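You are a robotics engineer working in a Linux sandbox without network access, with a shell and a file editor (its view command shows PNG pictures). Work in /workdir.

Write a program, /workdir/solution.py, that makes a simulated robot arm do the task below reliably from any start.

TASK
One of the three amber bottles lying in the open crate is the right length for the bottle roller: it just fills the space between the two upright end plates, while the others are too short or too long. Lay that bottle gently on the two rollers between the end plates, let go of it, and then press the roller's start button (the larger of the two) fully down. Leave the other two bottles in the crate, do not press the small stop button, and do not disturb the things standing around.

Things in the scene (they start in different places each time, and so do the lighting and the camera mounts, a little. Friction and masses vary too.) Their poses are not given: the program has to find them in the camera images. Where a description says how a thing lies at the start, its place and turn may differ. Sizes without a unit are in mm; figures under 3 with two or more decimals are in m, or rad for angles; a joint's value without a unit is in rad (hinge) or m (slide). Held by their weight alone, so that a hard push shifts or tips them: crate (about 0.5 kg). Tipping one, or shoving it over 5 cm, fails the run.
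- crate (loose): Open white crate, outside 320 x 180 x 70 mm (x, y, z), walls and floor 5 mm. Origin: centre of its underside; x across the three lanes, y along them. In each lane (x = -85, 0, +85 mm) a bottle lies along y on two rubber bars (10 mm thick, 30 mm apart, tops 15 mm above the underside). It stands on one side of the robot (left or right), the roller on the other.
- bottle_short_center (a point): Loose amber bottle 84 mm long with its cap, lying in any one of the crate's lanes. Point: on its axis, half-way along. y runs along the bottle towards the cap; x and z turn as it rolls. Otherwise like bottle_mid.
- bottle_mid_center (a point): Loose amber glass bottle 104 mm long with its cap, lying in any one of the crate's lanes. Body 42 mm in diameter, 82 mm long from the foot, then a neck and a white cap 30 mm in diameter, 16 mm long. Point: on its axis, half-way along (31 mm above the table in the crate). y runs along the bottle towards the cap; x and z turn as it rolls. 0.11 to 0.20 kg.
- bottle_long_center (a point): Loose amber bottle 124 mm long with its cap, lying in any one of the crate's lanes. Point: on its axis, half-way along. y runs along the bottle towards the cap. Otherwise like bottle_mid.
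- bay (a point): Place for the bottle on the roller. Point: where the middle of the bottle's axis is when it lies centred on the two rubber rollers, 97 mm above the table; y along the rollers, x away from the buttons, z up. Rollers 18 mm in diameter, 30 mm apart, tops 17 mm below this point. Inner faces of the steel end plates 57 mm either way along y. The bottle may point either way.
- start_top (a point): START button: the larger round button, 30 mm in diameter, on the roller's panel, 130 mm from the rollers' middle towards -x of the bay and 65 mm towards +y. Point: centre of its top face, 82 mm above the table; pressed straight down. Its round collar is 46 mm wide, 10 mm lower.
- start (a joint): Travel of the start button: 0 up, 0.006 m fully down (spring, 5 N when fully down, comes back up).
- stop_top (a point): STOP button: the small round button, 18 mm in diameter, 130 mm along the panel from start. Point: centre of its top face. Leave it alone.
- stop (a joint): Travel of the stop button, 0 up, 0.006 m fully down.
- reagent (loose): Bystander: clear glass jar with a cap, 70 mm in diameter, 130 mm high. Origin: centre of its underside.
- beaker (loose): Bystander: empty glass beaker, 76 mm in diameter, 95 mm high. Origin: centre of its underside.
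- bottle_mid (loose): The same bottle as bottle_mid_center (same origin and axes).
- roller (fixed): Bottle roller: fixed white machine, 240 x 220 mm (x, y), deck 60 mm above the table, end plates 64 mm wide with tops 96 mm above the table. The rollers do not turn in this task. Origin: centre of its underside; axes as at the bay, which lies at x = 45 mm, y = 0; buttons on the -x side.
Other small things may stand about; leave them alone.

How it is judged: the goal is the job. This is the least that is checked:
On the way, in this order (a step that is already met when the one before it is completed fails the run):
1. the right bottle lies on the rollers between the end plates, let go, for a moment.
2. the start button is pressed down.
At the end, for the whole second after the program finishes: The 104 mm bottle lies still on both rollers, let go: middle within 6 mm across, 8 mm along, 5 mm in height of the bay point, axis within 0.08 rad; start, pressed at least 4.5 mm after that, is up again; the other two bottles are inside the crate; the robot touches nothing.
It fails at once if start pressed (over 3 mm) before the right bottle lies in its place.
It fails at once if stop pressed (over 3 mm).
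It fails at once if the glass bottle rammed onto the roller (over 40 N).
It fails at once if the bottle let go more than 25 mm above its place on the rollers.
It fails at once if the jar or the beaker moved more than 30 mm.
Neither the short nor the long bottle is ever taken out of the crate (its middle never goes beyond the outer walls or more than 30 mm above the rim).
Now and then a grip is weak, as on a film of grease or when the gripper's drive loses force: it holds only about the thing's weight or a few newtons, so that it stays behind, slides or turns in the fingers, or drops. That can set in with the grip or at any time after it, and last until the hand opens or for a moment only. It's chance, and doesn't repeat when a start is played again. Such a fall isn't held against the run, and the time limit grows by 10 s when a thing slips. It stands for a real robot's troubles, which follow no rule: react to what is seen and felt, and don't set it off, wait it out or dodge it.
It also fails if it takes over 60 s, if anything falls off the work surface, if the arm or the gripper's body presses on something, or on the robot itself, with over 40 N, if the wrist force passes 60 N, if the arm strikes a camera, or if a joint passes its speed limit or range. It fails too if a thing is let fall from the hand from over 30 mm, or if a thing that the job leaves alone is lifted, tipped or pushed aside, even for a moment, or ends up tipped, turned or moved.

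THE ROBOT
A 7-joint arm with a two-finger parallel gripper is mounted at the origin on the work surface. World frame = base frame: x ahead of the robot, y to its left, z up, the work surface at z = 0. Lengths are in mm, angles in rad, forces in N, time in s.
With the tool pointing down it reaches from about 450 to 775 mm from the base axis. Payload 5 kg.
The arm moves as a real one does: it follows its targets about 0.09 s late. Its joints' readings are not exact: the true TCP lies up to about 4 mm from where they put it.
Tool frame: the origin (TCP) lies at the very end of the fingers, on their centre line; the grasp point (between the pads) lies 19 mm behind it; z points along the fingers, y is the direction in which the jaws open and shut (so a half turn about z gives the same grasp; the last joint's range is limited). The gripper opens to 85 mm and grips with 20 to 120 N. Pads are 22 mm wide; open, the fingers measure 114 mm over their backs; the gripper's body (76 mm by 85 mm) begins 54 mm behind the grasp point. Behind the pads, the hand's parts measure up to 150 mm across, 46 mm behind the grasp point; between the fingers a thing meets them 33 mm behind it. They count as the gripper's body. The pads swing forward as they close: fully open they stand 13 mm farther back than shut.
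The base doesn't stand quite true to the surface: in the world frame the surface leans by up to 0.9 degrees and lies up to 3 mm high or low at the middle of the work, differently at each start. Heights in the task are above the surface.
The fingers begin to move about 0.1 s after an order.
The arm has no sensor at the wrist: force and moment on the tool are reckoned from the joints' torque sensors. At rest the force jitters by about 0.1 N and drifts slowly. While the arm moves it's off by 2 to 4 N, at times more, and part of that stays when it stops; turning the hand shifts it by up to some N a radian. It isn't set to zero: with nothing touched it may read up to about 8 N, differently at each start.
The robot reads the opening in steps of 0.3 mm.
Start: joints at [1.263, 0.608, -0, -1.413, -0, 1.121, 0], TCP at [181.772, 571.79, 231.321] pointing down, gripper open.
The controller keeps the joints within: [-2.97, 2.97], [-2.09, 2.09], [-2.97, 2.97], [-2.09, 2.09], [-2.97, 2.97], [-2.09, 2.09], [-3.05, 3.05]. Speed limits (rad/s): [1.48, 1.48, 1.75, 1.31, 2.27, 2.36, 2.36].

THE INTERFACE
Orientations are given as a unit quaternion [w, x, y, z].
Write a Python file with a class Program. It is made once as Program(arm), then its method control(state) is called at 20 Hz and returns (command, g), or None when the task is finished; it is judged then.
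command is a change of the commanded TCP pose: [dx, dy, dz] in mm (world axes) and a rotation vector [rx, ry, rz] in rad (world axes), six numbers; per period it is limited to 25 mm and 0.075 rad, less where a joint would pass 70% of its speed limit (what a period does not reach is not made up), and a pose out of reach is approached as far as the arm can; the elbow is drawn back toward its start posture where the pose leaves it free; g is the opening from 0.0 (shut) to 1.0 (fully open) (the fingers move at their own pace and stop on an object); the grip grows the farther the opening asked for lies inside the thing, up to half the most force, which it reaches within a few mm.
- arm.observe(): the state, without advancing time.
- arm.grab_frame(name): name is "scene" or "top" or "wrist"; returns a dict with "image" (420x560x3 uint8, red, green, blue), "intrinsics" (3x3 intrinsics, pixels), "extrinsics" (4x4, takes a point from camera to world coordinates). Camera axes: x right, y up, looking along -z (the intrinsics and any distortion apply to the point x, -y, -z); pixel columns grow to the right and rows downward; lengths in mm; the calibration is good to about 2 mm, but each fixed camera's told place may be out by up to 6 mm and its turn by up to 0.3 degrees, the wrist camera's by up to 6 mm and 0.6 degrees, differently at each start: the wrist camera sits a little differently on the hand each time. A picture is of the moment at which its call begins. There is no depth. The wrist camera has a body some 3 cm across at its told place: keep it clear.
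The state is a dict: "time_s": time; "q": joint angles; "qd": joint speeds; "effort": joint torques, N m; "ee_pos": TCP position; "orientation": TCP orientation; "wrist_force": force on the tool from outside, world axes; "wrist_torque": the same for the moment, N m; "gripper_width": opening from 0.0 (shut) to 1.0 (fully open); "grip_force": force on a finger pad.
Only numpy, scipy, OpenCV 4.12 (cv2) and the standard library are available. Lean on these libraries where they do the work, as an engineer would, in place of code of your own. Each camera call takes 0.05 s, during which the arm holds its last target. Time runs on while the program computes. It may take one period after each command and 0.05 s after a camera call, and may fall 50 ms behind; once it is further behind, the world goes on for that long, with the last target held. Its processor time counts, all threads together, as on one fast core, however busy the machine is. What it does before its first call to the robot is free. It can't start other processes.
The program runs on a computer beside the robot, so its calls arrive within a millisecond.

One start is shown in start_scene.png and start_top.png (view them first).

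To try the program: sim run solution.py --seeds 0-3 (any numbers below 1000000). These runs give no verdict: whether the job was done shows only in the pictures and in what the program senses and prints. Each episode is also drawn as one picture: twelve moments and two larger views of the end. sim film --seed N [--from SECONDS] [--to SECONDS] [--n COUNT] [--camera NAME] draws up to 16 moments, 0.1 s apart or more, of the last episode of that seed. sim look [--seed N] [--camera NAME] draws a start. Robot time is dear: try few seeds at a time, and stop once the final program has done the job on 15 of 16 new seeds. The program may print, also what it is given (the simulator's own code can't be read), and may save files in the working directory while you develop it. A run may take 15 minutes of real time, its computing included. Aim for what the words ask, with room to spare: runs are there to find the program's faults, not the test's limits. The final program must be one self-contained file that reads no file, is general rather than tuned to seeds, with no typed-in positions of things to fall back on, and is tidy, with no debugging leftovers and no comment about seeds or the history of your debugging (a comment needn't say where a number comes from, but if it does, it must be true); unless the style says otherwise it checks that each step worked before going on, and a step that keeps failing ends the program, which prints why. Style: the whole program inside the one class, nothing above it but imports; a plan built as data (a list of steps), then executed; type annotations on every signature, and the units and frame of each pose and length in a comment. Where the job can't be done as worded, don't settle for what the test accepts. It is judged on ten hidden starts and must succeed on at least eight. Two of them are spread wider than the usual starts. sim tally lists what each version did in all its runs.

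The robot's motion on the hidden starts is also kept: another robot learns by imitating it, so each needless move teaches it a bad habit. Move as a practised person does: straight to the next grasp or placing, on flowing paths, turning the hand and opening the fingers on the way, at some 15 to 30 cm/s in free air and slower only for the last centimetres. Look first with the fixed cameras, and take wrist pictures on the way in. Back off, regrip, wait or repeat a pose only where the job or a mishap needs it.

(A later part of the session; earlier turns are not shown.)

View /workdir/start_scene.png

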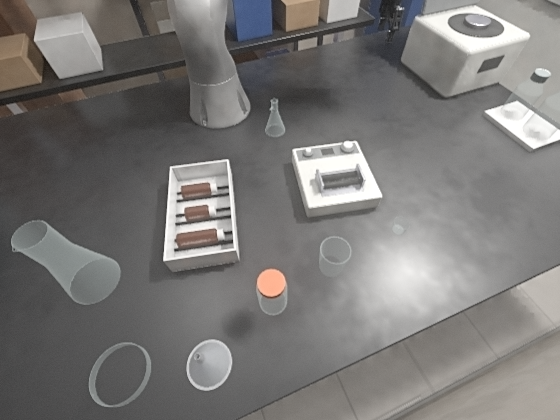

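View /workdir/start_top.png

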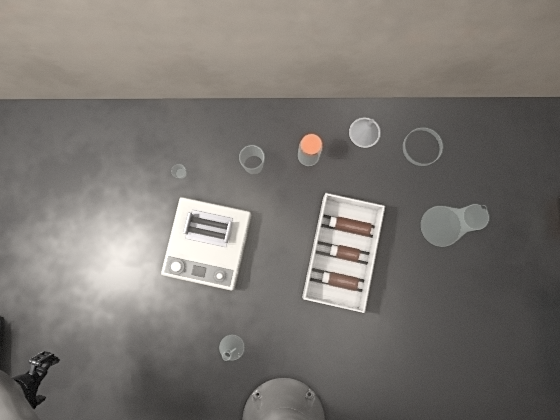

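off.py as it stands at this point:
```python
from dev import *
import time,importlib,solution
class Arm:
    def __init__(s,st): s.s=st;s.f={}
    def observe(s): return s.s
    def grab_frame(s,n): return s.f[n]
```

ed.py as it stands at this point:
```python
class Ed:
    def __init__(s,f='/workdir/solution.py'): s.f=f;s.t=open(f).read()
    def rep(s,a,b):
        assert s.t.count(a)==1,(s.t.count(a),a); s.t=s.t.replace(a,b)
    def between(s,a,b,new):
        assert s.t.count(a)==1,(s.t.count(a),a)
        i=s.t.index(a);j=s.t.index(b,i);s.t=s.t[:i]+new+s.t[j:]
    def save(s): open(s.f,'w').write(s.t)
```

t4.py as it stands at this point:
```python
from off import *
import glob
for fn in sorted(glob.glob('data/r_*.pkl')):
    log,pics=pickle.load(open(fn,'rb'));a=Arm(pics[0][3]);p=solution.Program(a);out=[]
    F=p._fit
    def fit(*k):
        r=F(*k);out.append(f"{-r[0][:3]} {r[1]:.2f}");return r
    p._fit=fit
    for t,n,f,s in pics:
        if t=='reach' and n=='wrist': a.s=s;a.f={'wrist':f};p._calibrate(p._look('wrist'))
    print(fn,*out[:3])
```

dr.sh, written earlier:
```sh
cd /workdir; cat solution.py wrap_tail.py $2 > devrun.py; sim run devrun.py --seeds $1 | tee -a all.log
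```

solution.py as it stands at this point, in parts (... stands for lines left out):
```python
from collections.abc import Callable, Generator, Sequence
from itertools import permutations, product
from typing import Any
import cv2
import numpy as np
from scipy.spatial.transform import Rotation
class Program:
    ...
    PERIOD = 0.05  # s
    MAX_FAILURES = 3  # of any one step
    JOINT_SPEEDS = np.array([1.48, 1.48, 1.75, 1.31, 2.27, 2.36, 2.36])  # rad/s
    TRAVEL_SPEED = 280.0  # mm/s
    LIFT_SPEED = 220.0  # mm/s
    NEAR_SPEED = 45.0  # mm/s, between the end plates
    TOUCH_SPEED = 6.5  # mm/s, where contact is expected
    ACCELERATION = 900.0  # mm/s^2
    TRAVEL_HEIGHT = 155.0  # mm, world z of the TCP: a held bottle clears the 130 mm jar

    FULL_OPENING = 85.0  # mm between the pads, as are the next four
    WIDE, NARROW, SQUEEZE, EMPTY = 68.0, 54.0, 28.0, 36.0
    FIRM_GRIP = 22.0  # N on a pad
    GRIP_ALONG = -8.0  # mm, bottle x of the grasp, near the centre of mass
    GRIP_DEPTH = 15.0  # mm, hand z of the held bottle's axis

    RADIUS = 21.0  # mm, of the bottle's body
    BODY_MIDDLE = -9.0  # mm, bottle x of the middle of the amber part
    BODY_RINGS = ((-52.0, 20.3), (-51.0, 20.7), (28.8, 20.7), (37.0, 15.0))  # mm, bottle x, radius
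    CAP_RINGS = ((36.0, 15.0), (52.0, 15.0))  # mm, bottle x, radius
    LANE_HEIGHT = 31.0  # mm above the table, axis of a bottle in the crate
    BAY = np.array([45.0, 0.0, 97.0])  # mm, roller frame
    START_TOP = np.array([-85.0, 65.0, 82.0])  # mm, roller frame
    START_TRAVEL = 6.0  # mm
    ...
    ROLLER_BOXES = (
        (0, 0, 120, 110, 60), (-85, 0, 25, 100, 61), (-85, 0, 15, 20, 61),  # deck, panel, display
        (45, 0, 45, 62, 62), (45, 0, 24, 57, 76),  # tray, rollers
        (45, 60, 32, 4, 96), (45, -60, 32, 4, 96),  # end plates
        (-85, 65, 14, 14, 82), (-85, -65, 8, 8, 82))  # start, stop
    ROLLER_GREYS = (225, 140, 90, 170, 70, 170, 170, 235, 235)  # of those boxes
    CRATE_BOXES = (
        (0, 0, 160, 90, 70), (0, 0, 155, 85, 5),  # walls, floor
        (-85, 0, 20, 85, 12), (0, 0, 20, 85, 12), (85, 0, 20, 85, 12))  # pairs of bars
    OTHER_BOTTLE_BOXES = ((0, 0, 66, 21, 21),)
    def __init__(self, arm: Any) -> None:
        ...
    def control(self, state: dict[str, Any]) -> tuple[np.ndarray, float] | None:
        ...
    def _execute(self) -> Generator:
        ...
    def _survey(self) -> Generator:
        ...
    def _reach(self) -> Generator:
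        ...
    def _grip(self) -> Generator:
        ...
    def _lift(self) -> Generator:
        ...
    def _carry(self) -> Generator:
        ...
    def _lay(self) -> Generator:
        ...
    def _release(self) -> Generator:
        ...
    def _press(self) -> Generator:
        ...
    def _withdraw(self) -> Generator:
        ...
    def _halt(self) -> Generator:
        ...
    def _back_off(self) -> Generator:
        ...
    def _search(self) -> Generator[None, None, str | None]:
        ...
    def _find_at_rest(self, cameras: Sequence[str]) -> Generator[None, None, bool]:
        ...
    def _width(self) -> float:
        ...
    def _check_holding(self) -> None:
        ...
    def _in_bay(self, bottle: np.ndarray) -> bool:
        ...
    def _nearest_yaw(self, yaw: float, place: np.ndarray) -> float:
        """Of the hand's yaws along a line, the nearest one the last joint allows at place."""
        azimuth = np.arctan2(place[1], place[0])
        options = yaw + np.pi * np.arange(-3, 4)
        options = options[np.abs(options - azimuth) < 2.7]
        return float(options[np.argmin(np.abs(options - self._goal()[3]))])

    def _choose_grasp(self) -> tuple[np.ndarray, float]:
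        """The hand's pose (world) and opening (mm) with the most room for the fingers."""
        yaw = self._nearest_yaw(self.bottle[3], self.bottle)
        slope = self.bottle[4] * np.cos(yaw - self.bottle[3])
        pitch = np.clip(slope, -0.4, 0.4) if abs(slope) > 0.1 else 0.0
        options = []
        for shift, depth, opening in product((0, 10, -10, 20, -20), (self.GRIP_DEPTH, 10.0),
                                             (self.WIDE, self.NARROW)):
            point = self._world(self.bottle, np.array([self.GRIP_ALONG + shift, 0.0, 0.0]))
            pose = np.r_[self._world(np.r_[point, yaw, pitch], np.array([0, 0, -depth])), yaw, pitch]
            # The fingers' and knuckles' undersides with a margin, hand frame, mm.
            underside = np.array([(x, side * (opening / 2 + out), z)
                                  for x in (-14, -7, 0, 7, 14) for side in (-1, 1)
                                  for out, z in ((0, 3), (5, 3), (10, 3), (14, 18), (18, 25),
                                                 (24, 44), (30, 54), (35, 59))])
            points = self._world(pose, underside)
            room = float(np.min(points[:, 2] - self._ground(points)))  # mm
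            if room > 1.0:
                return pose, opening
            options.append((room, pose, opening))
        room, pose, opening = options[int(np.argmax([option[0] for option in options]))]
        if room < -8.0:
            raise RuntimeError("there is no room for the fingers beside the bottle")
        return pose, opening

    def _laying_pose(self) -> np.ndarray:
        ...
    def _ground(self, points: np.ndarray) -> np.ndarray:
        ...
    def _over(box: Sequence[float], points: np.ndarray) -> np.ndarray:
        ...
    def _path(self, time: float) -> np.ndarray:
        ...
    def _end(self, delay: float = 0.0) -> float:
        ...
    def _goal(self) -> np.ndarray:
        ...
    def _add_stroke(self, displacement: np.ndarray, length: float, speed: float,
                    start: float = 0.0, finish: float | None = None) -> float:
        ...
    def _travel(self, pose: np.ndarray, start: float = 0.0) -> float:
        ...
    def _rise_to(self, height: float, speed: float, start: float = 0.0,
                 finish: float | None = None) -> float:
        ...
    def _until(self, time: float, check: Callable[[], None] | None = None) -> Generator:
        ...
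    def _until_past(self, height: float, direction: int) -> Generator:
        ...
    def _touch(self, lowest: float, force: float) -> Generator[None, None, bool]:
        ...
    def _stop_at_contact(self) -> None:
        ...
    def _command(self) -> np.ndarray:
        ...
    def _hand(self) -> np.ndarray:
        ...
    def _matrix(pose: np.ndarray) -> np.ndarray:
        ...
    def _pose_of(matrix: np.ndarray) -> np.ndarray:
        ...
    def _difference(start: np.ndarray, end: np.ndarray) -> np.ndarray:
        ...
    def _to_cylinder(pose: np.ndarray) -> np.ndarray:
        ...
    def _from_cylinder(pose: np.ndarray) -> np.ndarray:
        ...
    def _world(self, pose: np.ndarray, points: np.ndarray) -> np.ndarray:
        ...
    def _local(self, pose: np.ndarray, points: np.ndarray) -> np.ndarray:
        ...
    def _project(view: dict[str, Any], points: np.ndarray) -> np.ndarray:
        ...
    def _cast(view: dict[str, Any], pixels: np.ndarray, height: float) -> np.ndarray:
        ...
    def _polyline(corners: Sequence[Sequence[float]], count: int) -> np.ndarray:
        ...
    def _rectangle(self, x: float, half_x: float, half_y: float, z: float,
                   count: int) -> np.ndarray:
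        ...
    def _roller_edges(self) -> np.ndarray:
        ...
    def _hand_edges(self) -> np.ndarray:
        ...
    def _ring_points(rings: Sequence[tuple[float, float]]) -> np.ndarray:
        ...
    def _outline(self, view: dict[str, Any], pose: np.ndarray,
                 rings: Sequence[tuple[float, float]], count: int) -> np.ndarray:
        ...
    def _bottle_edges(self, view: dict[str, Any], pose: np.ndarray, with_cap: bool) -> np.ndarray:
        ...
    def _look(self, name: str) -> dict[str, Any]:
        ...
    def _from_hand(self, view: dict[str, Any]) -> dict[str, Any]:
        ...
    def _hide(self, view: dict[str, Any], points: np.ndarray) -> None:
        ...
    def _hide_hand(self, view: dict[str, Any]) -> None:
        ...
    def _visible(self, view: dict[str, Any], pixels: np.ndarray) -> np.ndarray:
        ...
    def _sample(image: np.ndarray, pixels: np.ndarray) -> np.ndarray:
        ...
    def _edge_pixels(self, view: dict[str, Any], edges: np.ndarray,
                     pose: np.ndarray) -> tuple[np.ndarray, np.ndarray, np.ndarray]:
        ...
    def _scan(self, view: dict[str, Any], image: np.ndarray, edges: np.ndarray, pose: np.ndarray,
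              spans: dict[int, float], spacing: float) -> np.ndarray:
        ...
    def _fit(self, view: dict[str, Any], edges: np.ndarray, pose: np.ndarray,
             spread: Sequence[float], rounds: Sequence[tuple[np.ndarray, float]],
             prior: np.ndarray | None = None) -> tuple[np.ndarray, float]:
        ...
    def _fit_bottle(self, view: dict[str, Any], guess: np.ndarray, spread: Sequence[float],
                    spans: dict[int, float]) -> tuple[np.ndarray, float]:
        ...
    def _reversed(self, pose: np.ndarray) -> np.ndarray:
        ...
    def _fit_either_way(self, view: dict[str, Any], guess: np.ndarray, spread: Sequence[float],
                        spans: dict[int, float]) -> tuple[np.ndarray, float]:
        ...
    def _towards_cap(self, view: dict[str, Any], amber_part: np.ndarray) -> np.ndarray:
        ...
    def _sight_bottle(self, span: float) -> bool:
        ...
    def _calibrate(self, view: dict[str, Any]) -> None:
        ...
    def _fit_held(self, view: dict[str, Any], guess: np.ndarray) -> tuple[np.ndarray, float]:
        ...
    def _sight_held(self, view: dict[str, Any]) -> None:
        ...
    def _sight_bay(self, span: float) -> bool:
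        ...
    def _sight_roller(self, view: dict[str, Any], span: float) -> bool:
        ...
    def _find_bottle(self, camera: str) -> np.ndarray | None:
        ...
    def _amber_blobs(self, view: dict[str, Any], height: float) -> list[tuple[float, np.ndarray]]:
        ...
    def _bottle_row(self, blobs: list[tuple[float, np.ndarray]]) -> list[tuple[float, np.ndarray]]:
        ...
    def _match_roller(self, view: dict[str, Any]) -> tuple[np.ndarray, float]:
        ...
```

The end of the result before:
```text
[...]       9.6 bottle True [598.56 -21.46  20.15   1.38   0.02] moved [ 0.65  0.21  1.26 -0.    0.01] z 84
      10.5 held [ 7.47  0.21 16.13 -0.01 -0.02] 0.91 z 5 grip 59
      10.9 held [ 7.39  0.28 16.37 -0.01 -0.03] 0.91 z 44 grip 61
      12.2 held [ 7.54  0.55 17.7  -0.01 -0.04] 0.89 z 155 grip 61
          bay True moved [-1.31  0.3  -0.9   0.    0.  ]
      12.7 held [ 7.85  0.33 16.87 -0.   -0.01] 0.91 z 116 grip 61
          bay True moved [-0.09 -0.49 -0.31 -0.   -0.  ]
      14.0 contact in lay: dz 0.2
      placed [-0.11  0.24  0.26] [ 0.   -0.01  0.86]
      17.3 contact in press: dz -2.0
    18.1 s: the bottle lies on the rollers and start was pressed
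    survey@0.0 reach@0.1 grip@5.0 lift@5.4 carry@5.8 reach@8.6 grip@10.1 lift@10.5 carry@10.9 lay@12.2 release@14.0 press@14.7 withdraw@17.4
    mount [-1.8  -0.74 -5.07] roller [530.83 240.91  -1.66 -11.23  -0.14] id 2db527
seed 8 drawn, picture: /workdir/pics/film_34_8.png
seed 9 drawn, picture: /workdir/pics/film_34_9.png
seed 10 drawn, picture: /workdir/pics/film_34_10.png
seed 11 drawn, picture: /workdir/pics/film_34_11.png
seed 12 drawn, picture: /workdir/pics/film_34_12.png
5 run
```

```bash
cd /workdir; python3 - <<'E'
from off import *
rows=[]
for h in ('7ee25d','dab8fe','00beb4'):
    log,pics=pickle.load(open(f'data/r_{h}.pkl','rb'));r=[]
    for c in ('wrist','scene','top'):
        L=[f for t,n,f,s in pics if n==c];r.append(L[-1]['image'][:,:,::-1] if L else np.zeros((420,560,3),np.uint8))
    rows.append(np.hstack(r))
cv2.imwrite('z.png',np.vstack(rows))
E
```

View /workdir/z.png

View /workdir/pics/film_34_9.png

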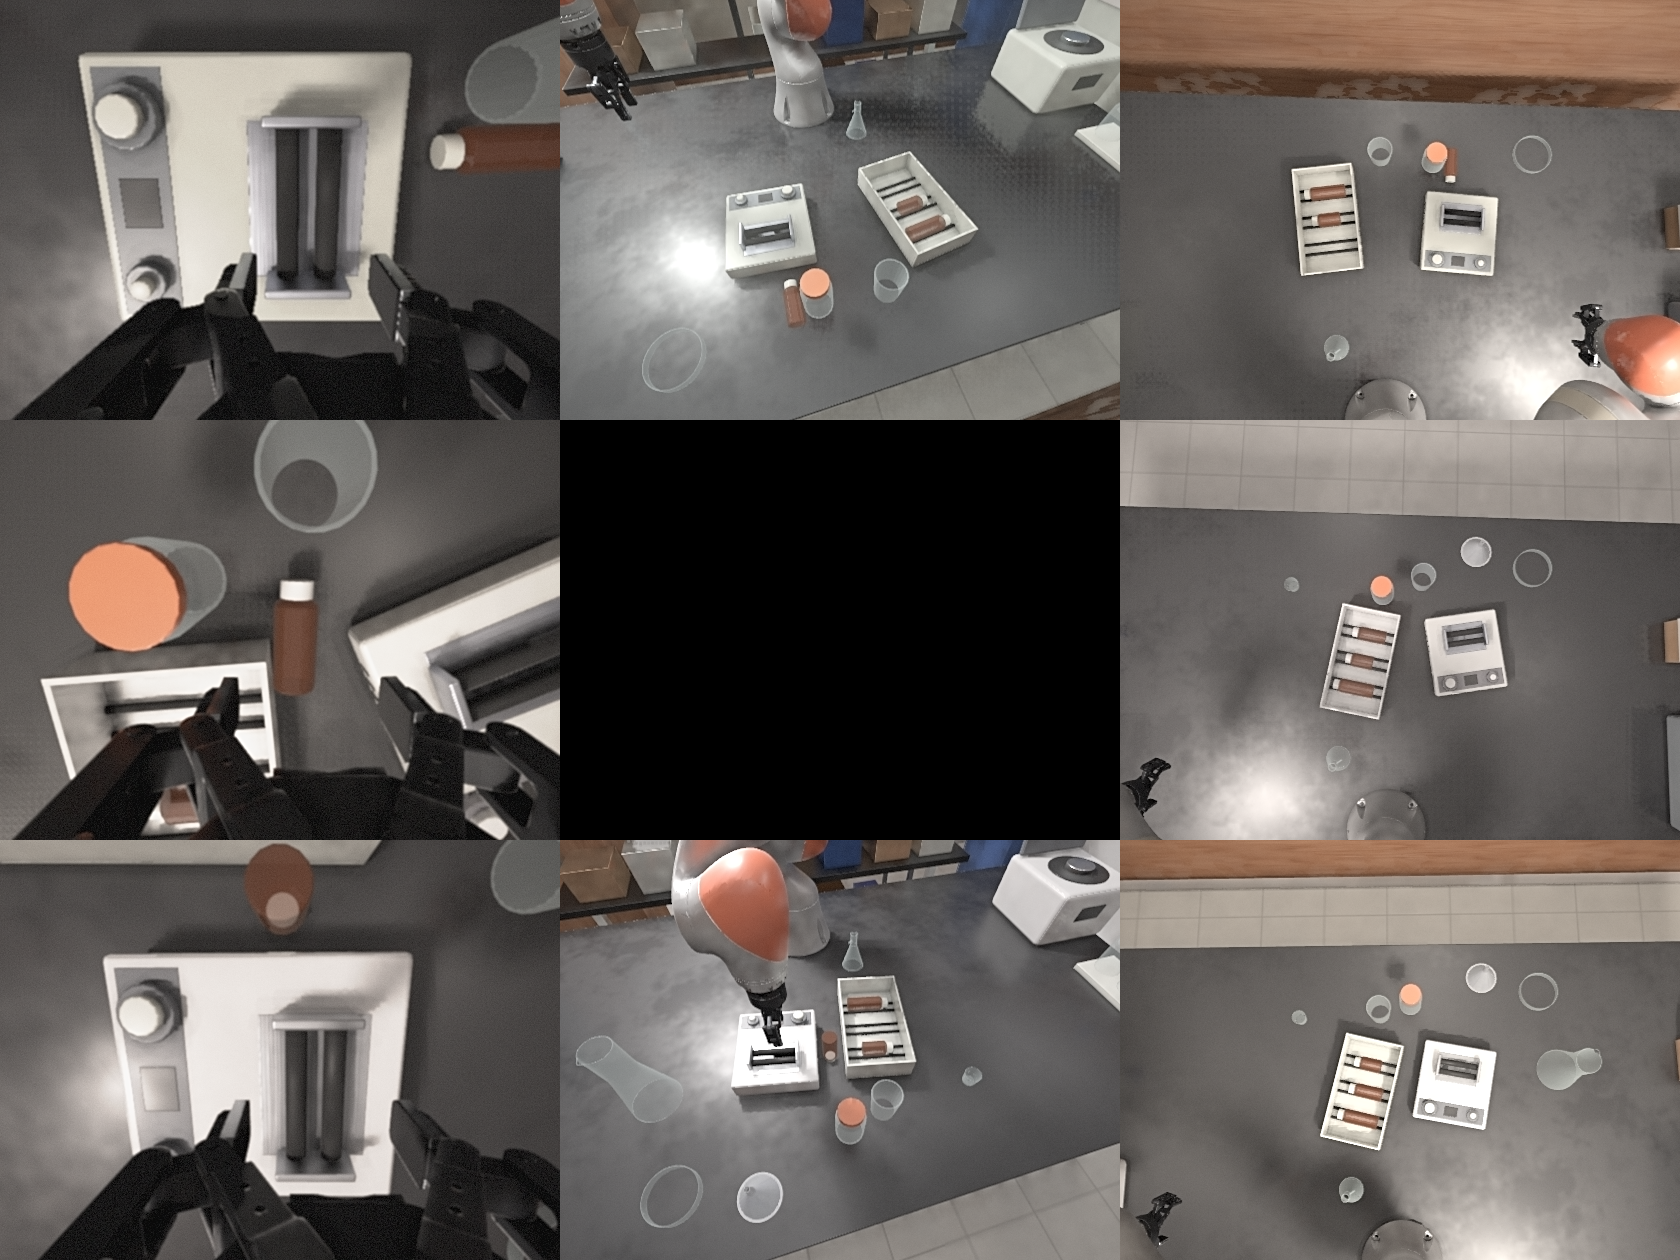

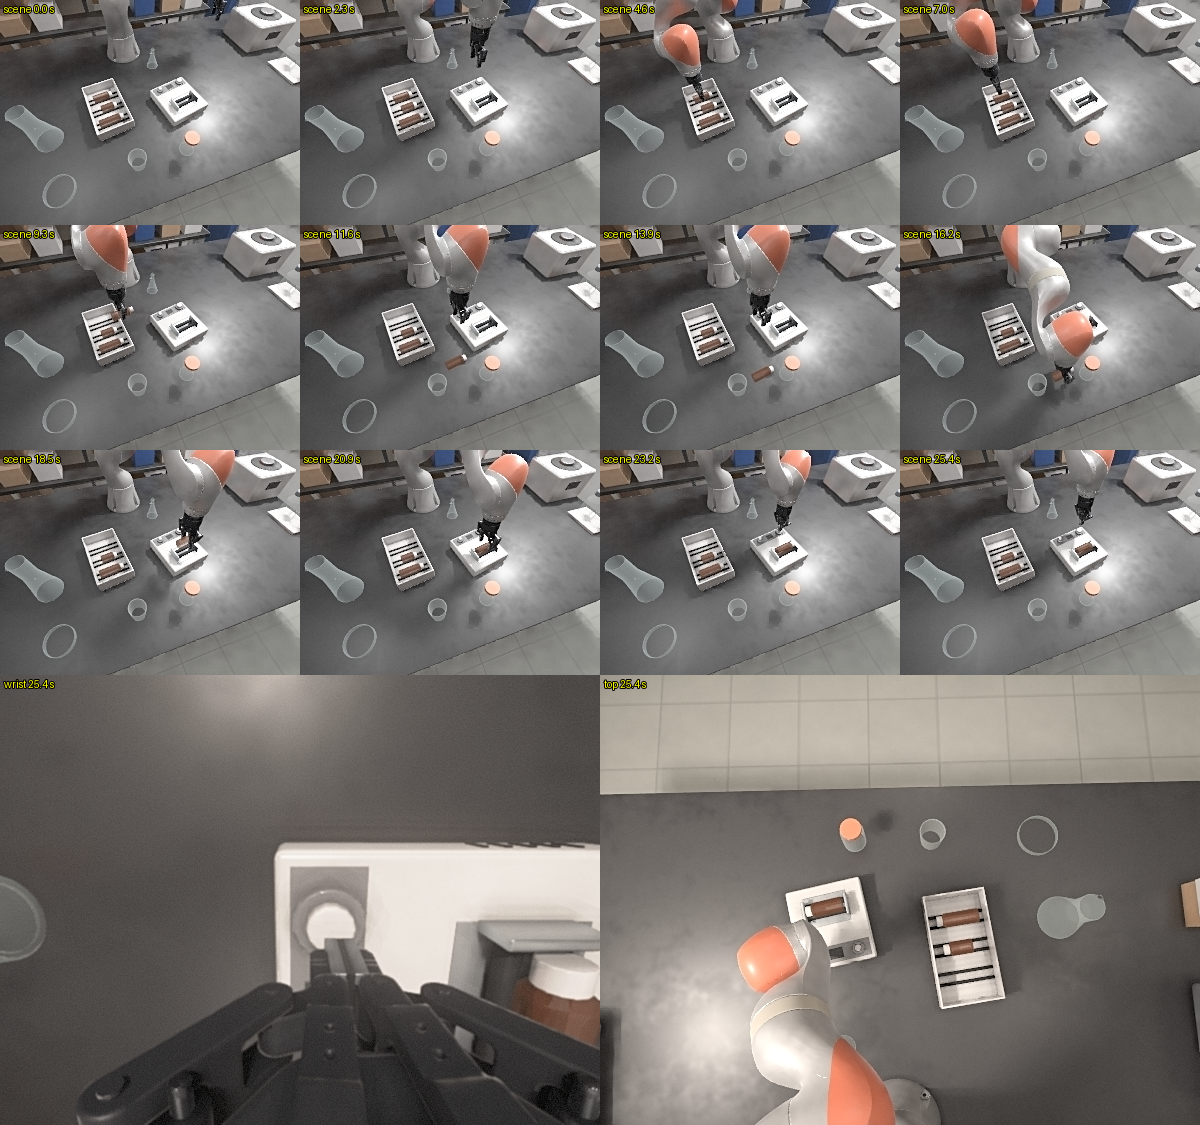

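```bash
cd /workdir; python3 - <<'E'
from ed import Ed
e=Ed()
e.rep("GRIP_DEPTH = 15.0","GRIP_DEPTH = 14.0")
e.rep("options = yaw + np.pi * np.arange(-3, 4)","options = yaw % np.pi + np.pi * np.arange(-2, 2)")
e.rep('''        for shift, depth, opening in product((0, 10, -10, 20, -20), (self.GRIP_DEPTH, 10.0),
                                             (self.WIDE, self.NARROW)):
''','''        shifts = (0, 10, -10, 20, -20, 30, -30)  # mm along the bottle
        for shift, depth, opening in product(shifts, (self.GRIP_DEPTH, 9.0),
                                             (self.WIDE, self.NARROW)):
''')
e.rep("68.0, 54.0, 28.0","68.0, 52.0, 28.0")
e.save()
E
cat > odd.py <<'E'

Logged=Program
import os
MODE='@M@'
class Program(Logged):
    once=True
    def _choose_grasp(s):
        p,o=super()._choose_grasp()
        if MODE=='tilt': p=p.copy();p[4]=.3;p[:3]=s._world(np.r_[s._world(s.bottle,np.array([-2.,0,0])),p[3:]],np.array([0,0,-12.]))
        return p,o
    def _nearest_yaw(s,y,pl):
        if MODE=='foot': return y%np.pi-np.pi
        return super()._nearest_yaw(y,pl)
    def _laying_pose(s):
        p=super()._laying_pose()
        if MODE=='miss' and s.once: p[:3]=s._world(p,np.array([-9.,0,0]));p[2]+=10
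        return p
    def _search(s):
        s.once=False;return (yield from super()._search())
E
sed 's/@M@/tilt/' odd.py > o1.py; bash dr.sh 13 o1.py;sed 's/@M@/foot/' odd.py > o1.py; bash dr.sh 14 o1.py;sed 's/@M@/miss/' odd.py > o1.py; bash dr.sh 15 o1.py
```

```text
seed 13: ran (15.07 s, 0.12 s of it while the program computed)
  peaks (forces smoothed over 0.04 s; joint_speed as a share of its limit): {'wrist_N': 15.71, 'joint_speed': 0.55}
  printed:
      4.0 bottle True [ 539.58 -261.6    28.61    1.45   -0.05] moved [-1.33  3.36 -2.39 -0.02 -0.05] z 178
      4.6 bottle True [ 539.35 -261.17   29.04    1.45    0.02] moved [-0.23  0.43  0.43  0.    0.06] z 95
      5.4 held [ 1.2   0.16 12.64 -0.   -0.31] 0.93 z 18 grip 59
      5.9 held [ 1.18  0.27 12.73 -0.   -0.31] 0.96 z 56 grip 61
      8.0 held [ 1.12  0.34 12.99 -0.01 -0.31] 0.92 z 155 grip 61
          bay True moved [-3.24 -1.59  3.39  0.   -0.01]
      8.5 held [ 1.28  0.14 12.86 -0.   -0.3 ] 0.8 z 122 grip 61
          bay True moved [-0.29 -0.47  0.07 -0.    0.  ]
      9.9 contact in lay: dz -0.5
      placed [-0.47 -0.16  0.78] [ 0.01 -0.02  0.95]
      12.9 contact in press: dz -0.5
    13.8 s: the bottle lies on the rollers and start was pressed
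    survey@0.0 reach@0.1 grip@5.0 lift@5.4 carry@5.9 lay@8.0 release@9.9 press@10.5 withdraw@13.1
    mount [ 0.06  2.73 -4.64] roller [563.48 233.6    1.48 -14.06  -0.65] id ce4203
seed 13 drawn, picture: /workdir/pics/film_35_13.png
1 run
seed 14: ran (13.82 s, 0.12 s of it while the program computed)
  peaks (forces smoothed over 0.04 s; joint_speed as a share of its limit): {'wrist_N': 16.54, 'joint_speed': 0.45}
  printed:
      3.5 bottle True [ 518.76 -134.91   33.23    1.76   -0.08] moved [ 5.32 -1.58  2.23 -0.   -0.08] z 176
      4.0 bottle True [ 517.17 -134.46   28.24    1.74    0.01] moved [-1.58  0.45 -4.99 -0.01  0.1 ] z 95
      4.8 held [-7.63 -0.03 16.4   3.14 -0.  ] 0.87 z 14 grip 59
      5.3 held [-7.93 -0.05 15.89  3.14 -0.02] 0.9 z 53 grip 61
      6.9 held [-7.59  0.71 18.51  3.15 -0.03] 0.9 z 155 grip 61
          bay True moved [-1.13  0.01 -4.79 -0.01  0.  ]
      7.4 held [-7.7   0.02 16.22  3.15 -0.02] 0.94 z 116 grip 61
          bay True moved [-0.88  0.31 -0.48  0.   -0.  ]
      8.6 contact in lay: dz 1.1
      placed [-0.48 -0.06  1.04] [-0.   -0.03  0.9 ]
      11.7 contact in press: dz -0.8
    12.5 s: the bottle lies on the rollers and start was pressed
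    survey@0.0 reach@0.1 grip@4.4 lift@4.8 carry@5.3 lay@6.9 release@8.6 press@9.2 withdraw@11.8
    mount [ 2.59  1.03 -2.37] roller [561.38 192.14  -2.29   5.99   0.03] id b90b8f
seed 14 drawn, picture: /workdir/pics/film_36_14.png
1 run
seed 15: ran (13.82 s, 0.12 s of it while the program computed)
  peaks (forces smoothed over 0.04 s; joint_speed as a share of its limit): {'wrist_N': 18.19, 'joint_speed': 0.32}
  printed:
      2.0 bottle True [410.09 214.39  26.02   1.34   0.  ] moved [-1.55 -4.66 -4.98  0.    0.  ] z 177
      2.5 bottle True [410.81 219.07  28.82   1.34   0.  ] moved [ 0.72  4.68  2.8  -0.   -0.  ] z 95
      3.4 held [ 8.47  0.4  16.56 -0.01 -0.01] 0.88 z 15 grip 58
      3.8 held [ 8.17  0.28 15.53 -0.   -0.02] 0.88 z 53 grip 61
      6.1 held [ 8.22  0.34 15.61 -0.01 -0.02] 0.85 z 155 grip 61
          bay True moved [ 3.27 -0.86  0.53  0.01  0.  ]
      6.5 held [ 8.4   0.25 14.94  0.   -0.01] 0.87 z 122 grip 61
          bay True moved [ 0.3   5.38 -2.02 -0.01 -0.01]
      7.1 contact in lay: dz 10.7
    7.1 s: lay failed: the bottle touched down too high
      7.8 held [ 8.06  0.54 16.02 -0.   -0.05] 0.85 z 132 grip 61
          bay True moved [ 0.01  0.04  3.82 -0.    0.  ]
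      8.2 held [ 8.    0.43 15.96 -0.   -0.05] 0.87 z 128 grip 61
          bay True moved [-0.1  -0.05 -3.7   0.   -0.  ]
      8.8 contact in lay: dz 9.8
    8.9 s: lay failed: the bottle touched down too high
      9.5 held [ 7.73  0.49 15.78 -0.   -0.08] 0.87 z 131 grip 61
          bay True moved [ 0.08  0.06  3.83 -0.    0.  ]
      10.1 held [ 8.24  0.45 15.97 -0.   -0.05] 0.89 z 125 grip 61
          bay True moved [ 0.06  0.01 -3.56  0.   -0.  ]
      10.7 contact in lay: dz 12.0
    10.7 s: lay failed: the bottle touched down too high
      11.3 held [ 7.89  0.3  15.02 -0.   -0.08] 0.9 z 124 grip 61
          bay True moved [-0.03 -0.17  3.58  0.   -0.  ]
      11.7 held [ 7.78  0.51 16.13 -0.   -0.1 ] 0.89 z 128 grip 61
          bay True moved [-0.03  0.07 -3.51  0.    0.  ]
      12.3 contact in lay: dz 10.0
    12.3 s: lay failed: the bottle touched down too high
    giving up: lay keeps failing
    survey@0.0 reach@0.1 grip@3.0 lift@3.4 carry@3.8 lay@6.1 carry@7.8 lay@7.8 carry@9.5 lay@9.5 carry@11.3 lay@11.3
    mount [-0.7  -5.7  -4.49] roller [ 549.79 -225.1    -6.1    -4.33   -0.3 ] id 43716a
seed 15 drawn, picture: /workdir/pics/film_37_15.png
1 run
```

```bash
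cd /workdir; python3 t4.py; cat > t5.py <<'E'
from off import *
log,pics=pickle.load(open('data/r_43716a.pkl','rb'));a=Arm(pics[0][3]);a.f={'top':pics[0][2]};p=solution.Program(a);list(p._survey());ims=[]
F=p._fit
for t,n,f,s in pics[1:9]:
    a.s=s;a.f={'wrist':f};p.state=s
    if t=='reach': p._sight_bottle(18);v=p._look('wrist');ims.append(draw(f,p._project(p._from_hand(v),p.hand_edges[:,0])))
    if t=='grip': p.held=np.array([8,0,16,0,0.])
    if t in('carry','lay'):
        p._sight_bay(18 if t=='carry' else 5);print(t,p.roller);v=p._look('wrist');ims.append(draw(f,p._edge_pixels(v,p.roller_edges,p.roller)[1]))
cv2.imwrite('z.png',np.vstack([np.hstack(ims[:2]),np.hstack(ims[2:4]),np.hstack(ims[4:6])]))
E
python3 t5.py
```

View /workdir/z.png

```text
data/r_00beb4.pkl [4.62 1.24 0.05] 0.60 [8.74 0.32 7.32] 0.35 [4.72 1.32 0.46] 0.66
data/r_0a1feb.pkl [ 0.23 -2.12 -2.81] 0.76 [ 0.12 -2.09 -2.5 ] 0.79
data/r_21dbd1.pkl [ 4.84  0.64 -1.21] 0.61 [ 4.66  0.64 -0.37] 0.68 [ 4.64  0.63 -0.54] 0.80
data/r_2db527.pkl [-1.73 -0.68 -4.9 ] 0.79 [-1.71 -0.7  -4.89] 0.66 [-1.85 -0.77 -5.2 ] 0.66
data/r_3ef6d0.pkl [-1.23 -0.18  3.03] 0.79 [-1.37 -0.27  2.77] 0.79
data/r_43716a.pkl [ 0.09 -5.4  -3.51] 0.55 [-0.7  -5.69 -4.49] 0.74
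data/r_45871b.pkl [-0.23 -0.25 -3.46] 0.74 [-0.21 -0.21 -3.51] 0.82
data/r_688348.pkl [ 2.28 -4.41 -2.24] 0.75 [ 2.38 -4.56 -1.76] 0.72
data/r_7ee25d.pkl [ 1.48 -2.38 -2.7 ] 0.72 [ 1.55 -2.38 -2.61] 0.68
data/r_b90b8f.pkl [ 2.49  1.1  -2.4 ] 0.62 [ 2.58  1.04 -2.37] 0.72
data/r_bbb4d6.pkl [ 0.12  2.12 -3.99] 0.59 [ 0.16  2.12 -3.11] 0.71 [ 0.22  2.12 -3.  ] 0.71
data/r_be84ce.pkl [ 0.33  1.66 -5.91] 0.64 [ 0.28  1.62 -5.98] 0.75
data/r_ce4203.pkl [-0.02  2.72 -4.72] 0.81 [ 0.07  2.73 -4.64] 0.84
data/r_d1fe5d.pkl [-4.07  1.    0.58] 0.75 [-4.07  0.98  0.58] 0.75
data/r_dab8fe.pkl [ 3.3  -4.16  1.09] 0.68 [ 3.38 -4.2   1.61] 0.78 [ 3.42 -4.18  1.58] 0.84
data/r_fd2195.pkl [ 3.37  1.51 -2.82] 0.71 [ 3.19  1.56 -3.27] 0.84
carry [ 549.51 -230.44   -4.53   -0.07    0.  ]
lay [ 549.81 -225.06   -6.55   -0.08   -0.01]
carry [ 549.82 -225.02   -2.73   -0.08   -0.01]
lay [ 549.71 -225.07   -6.43   -0.08   -0.01]
```

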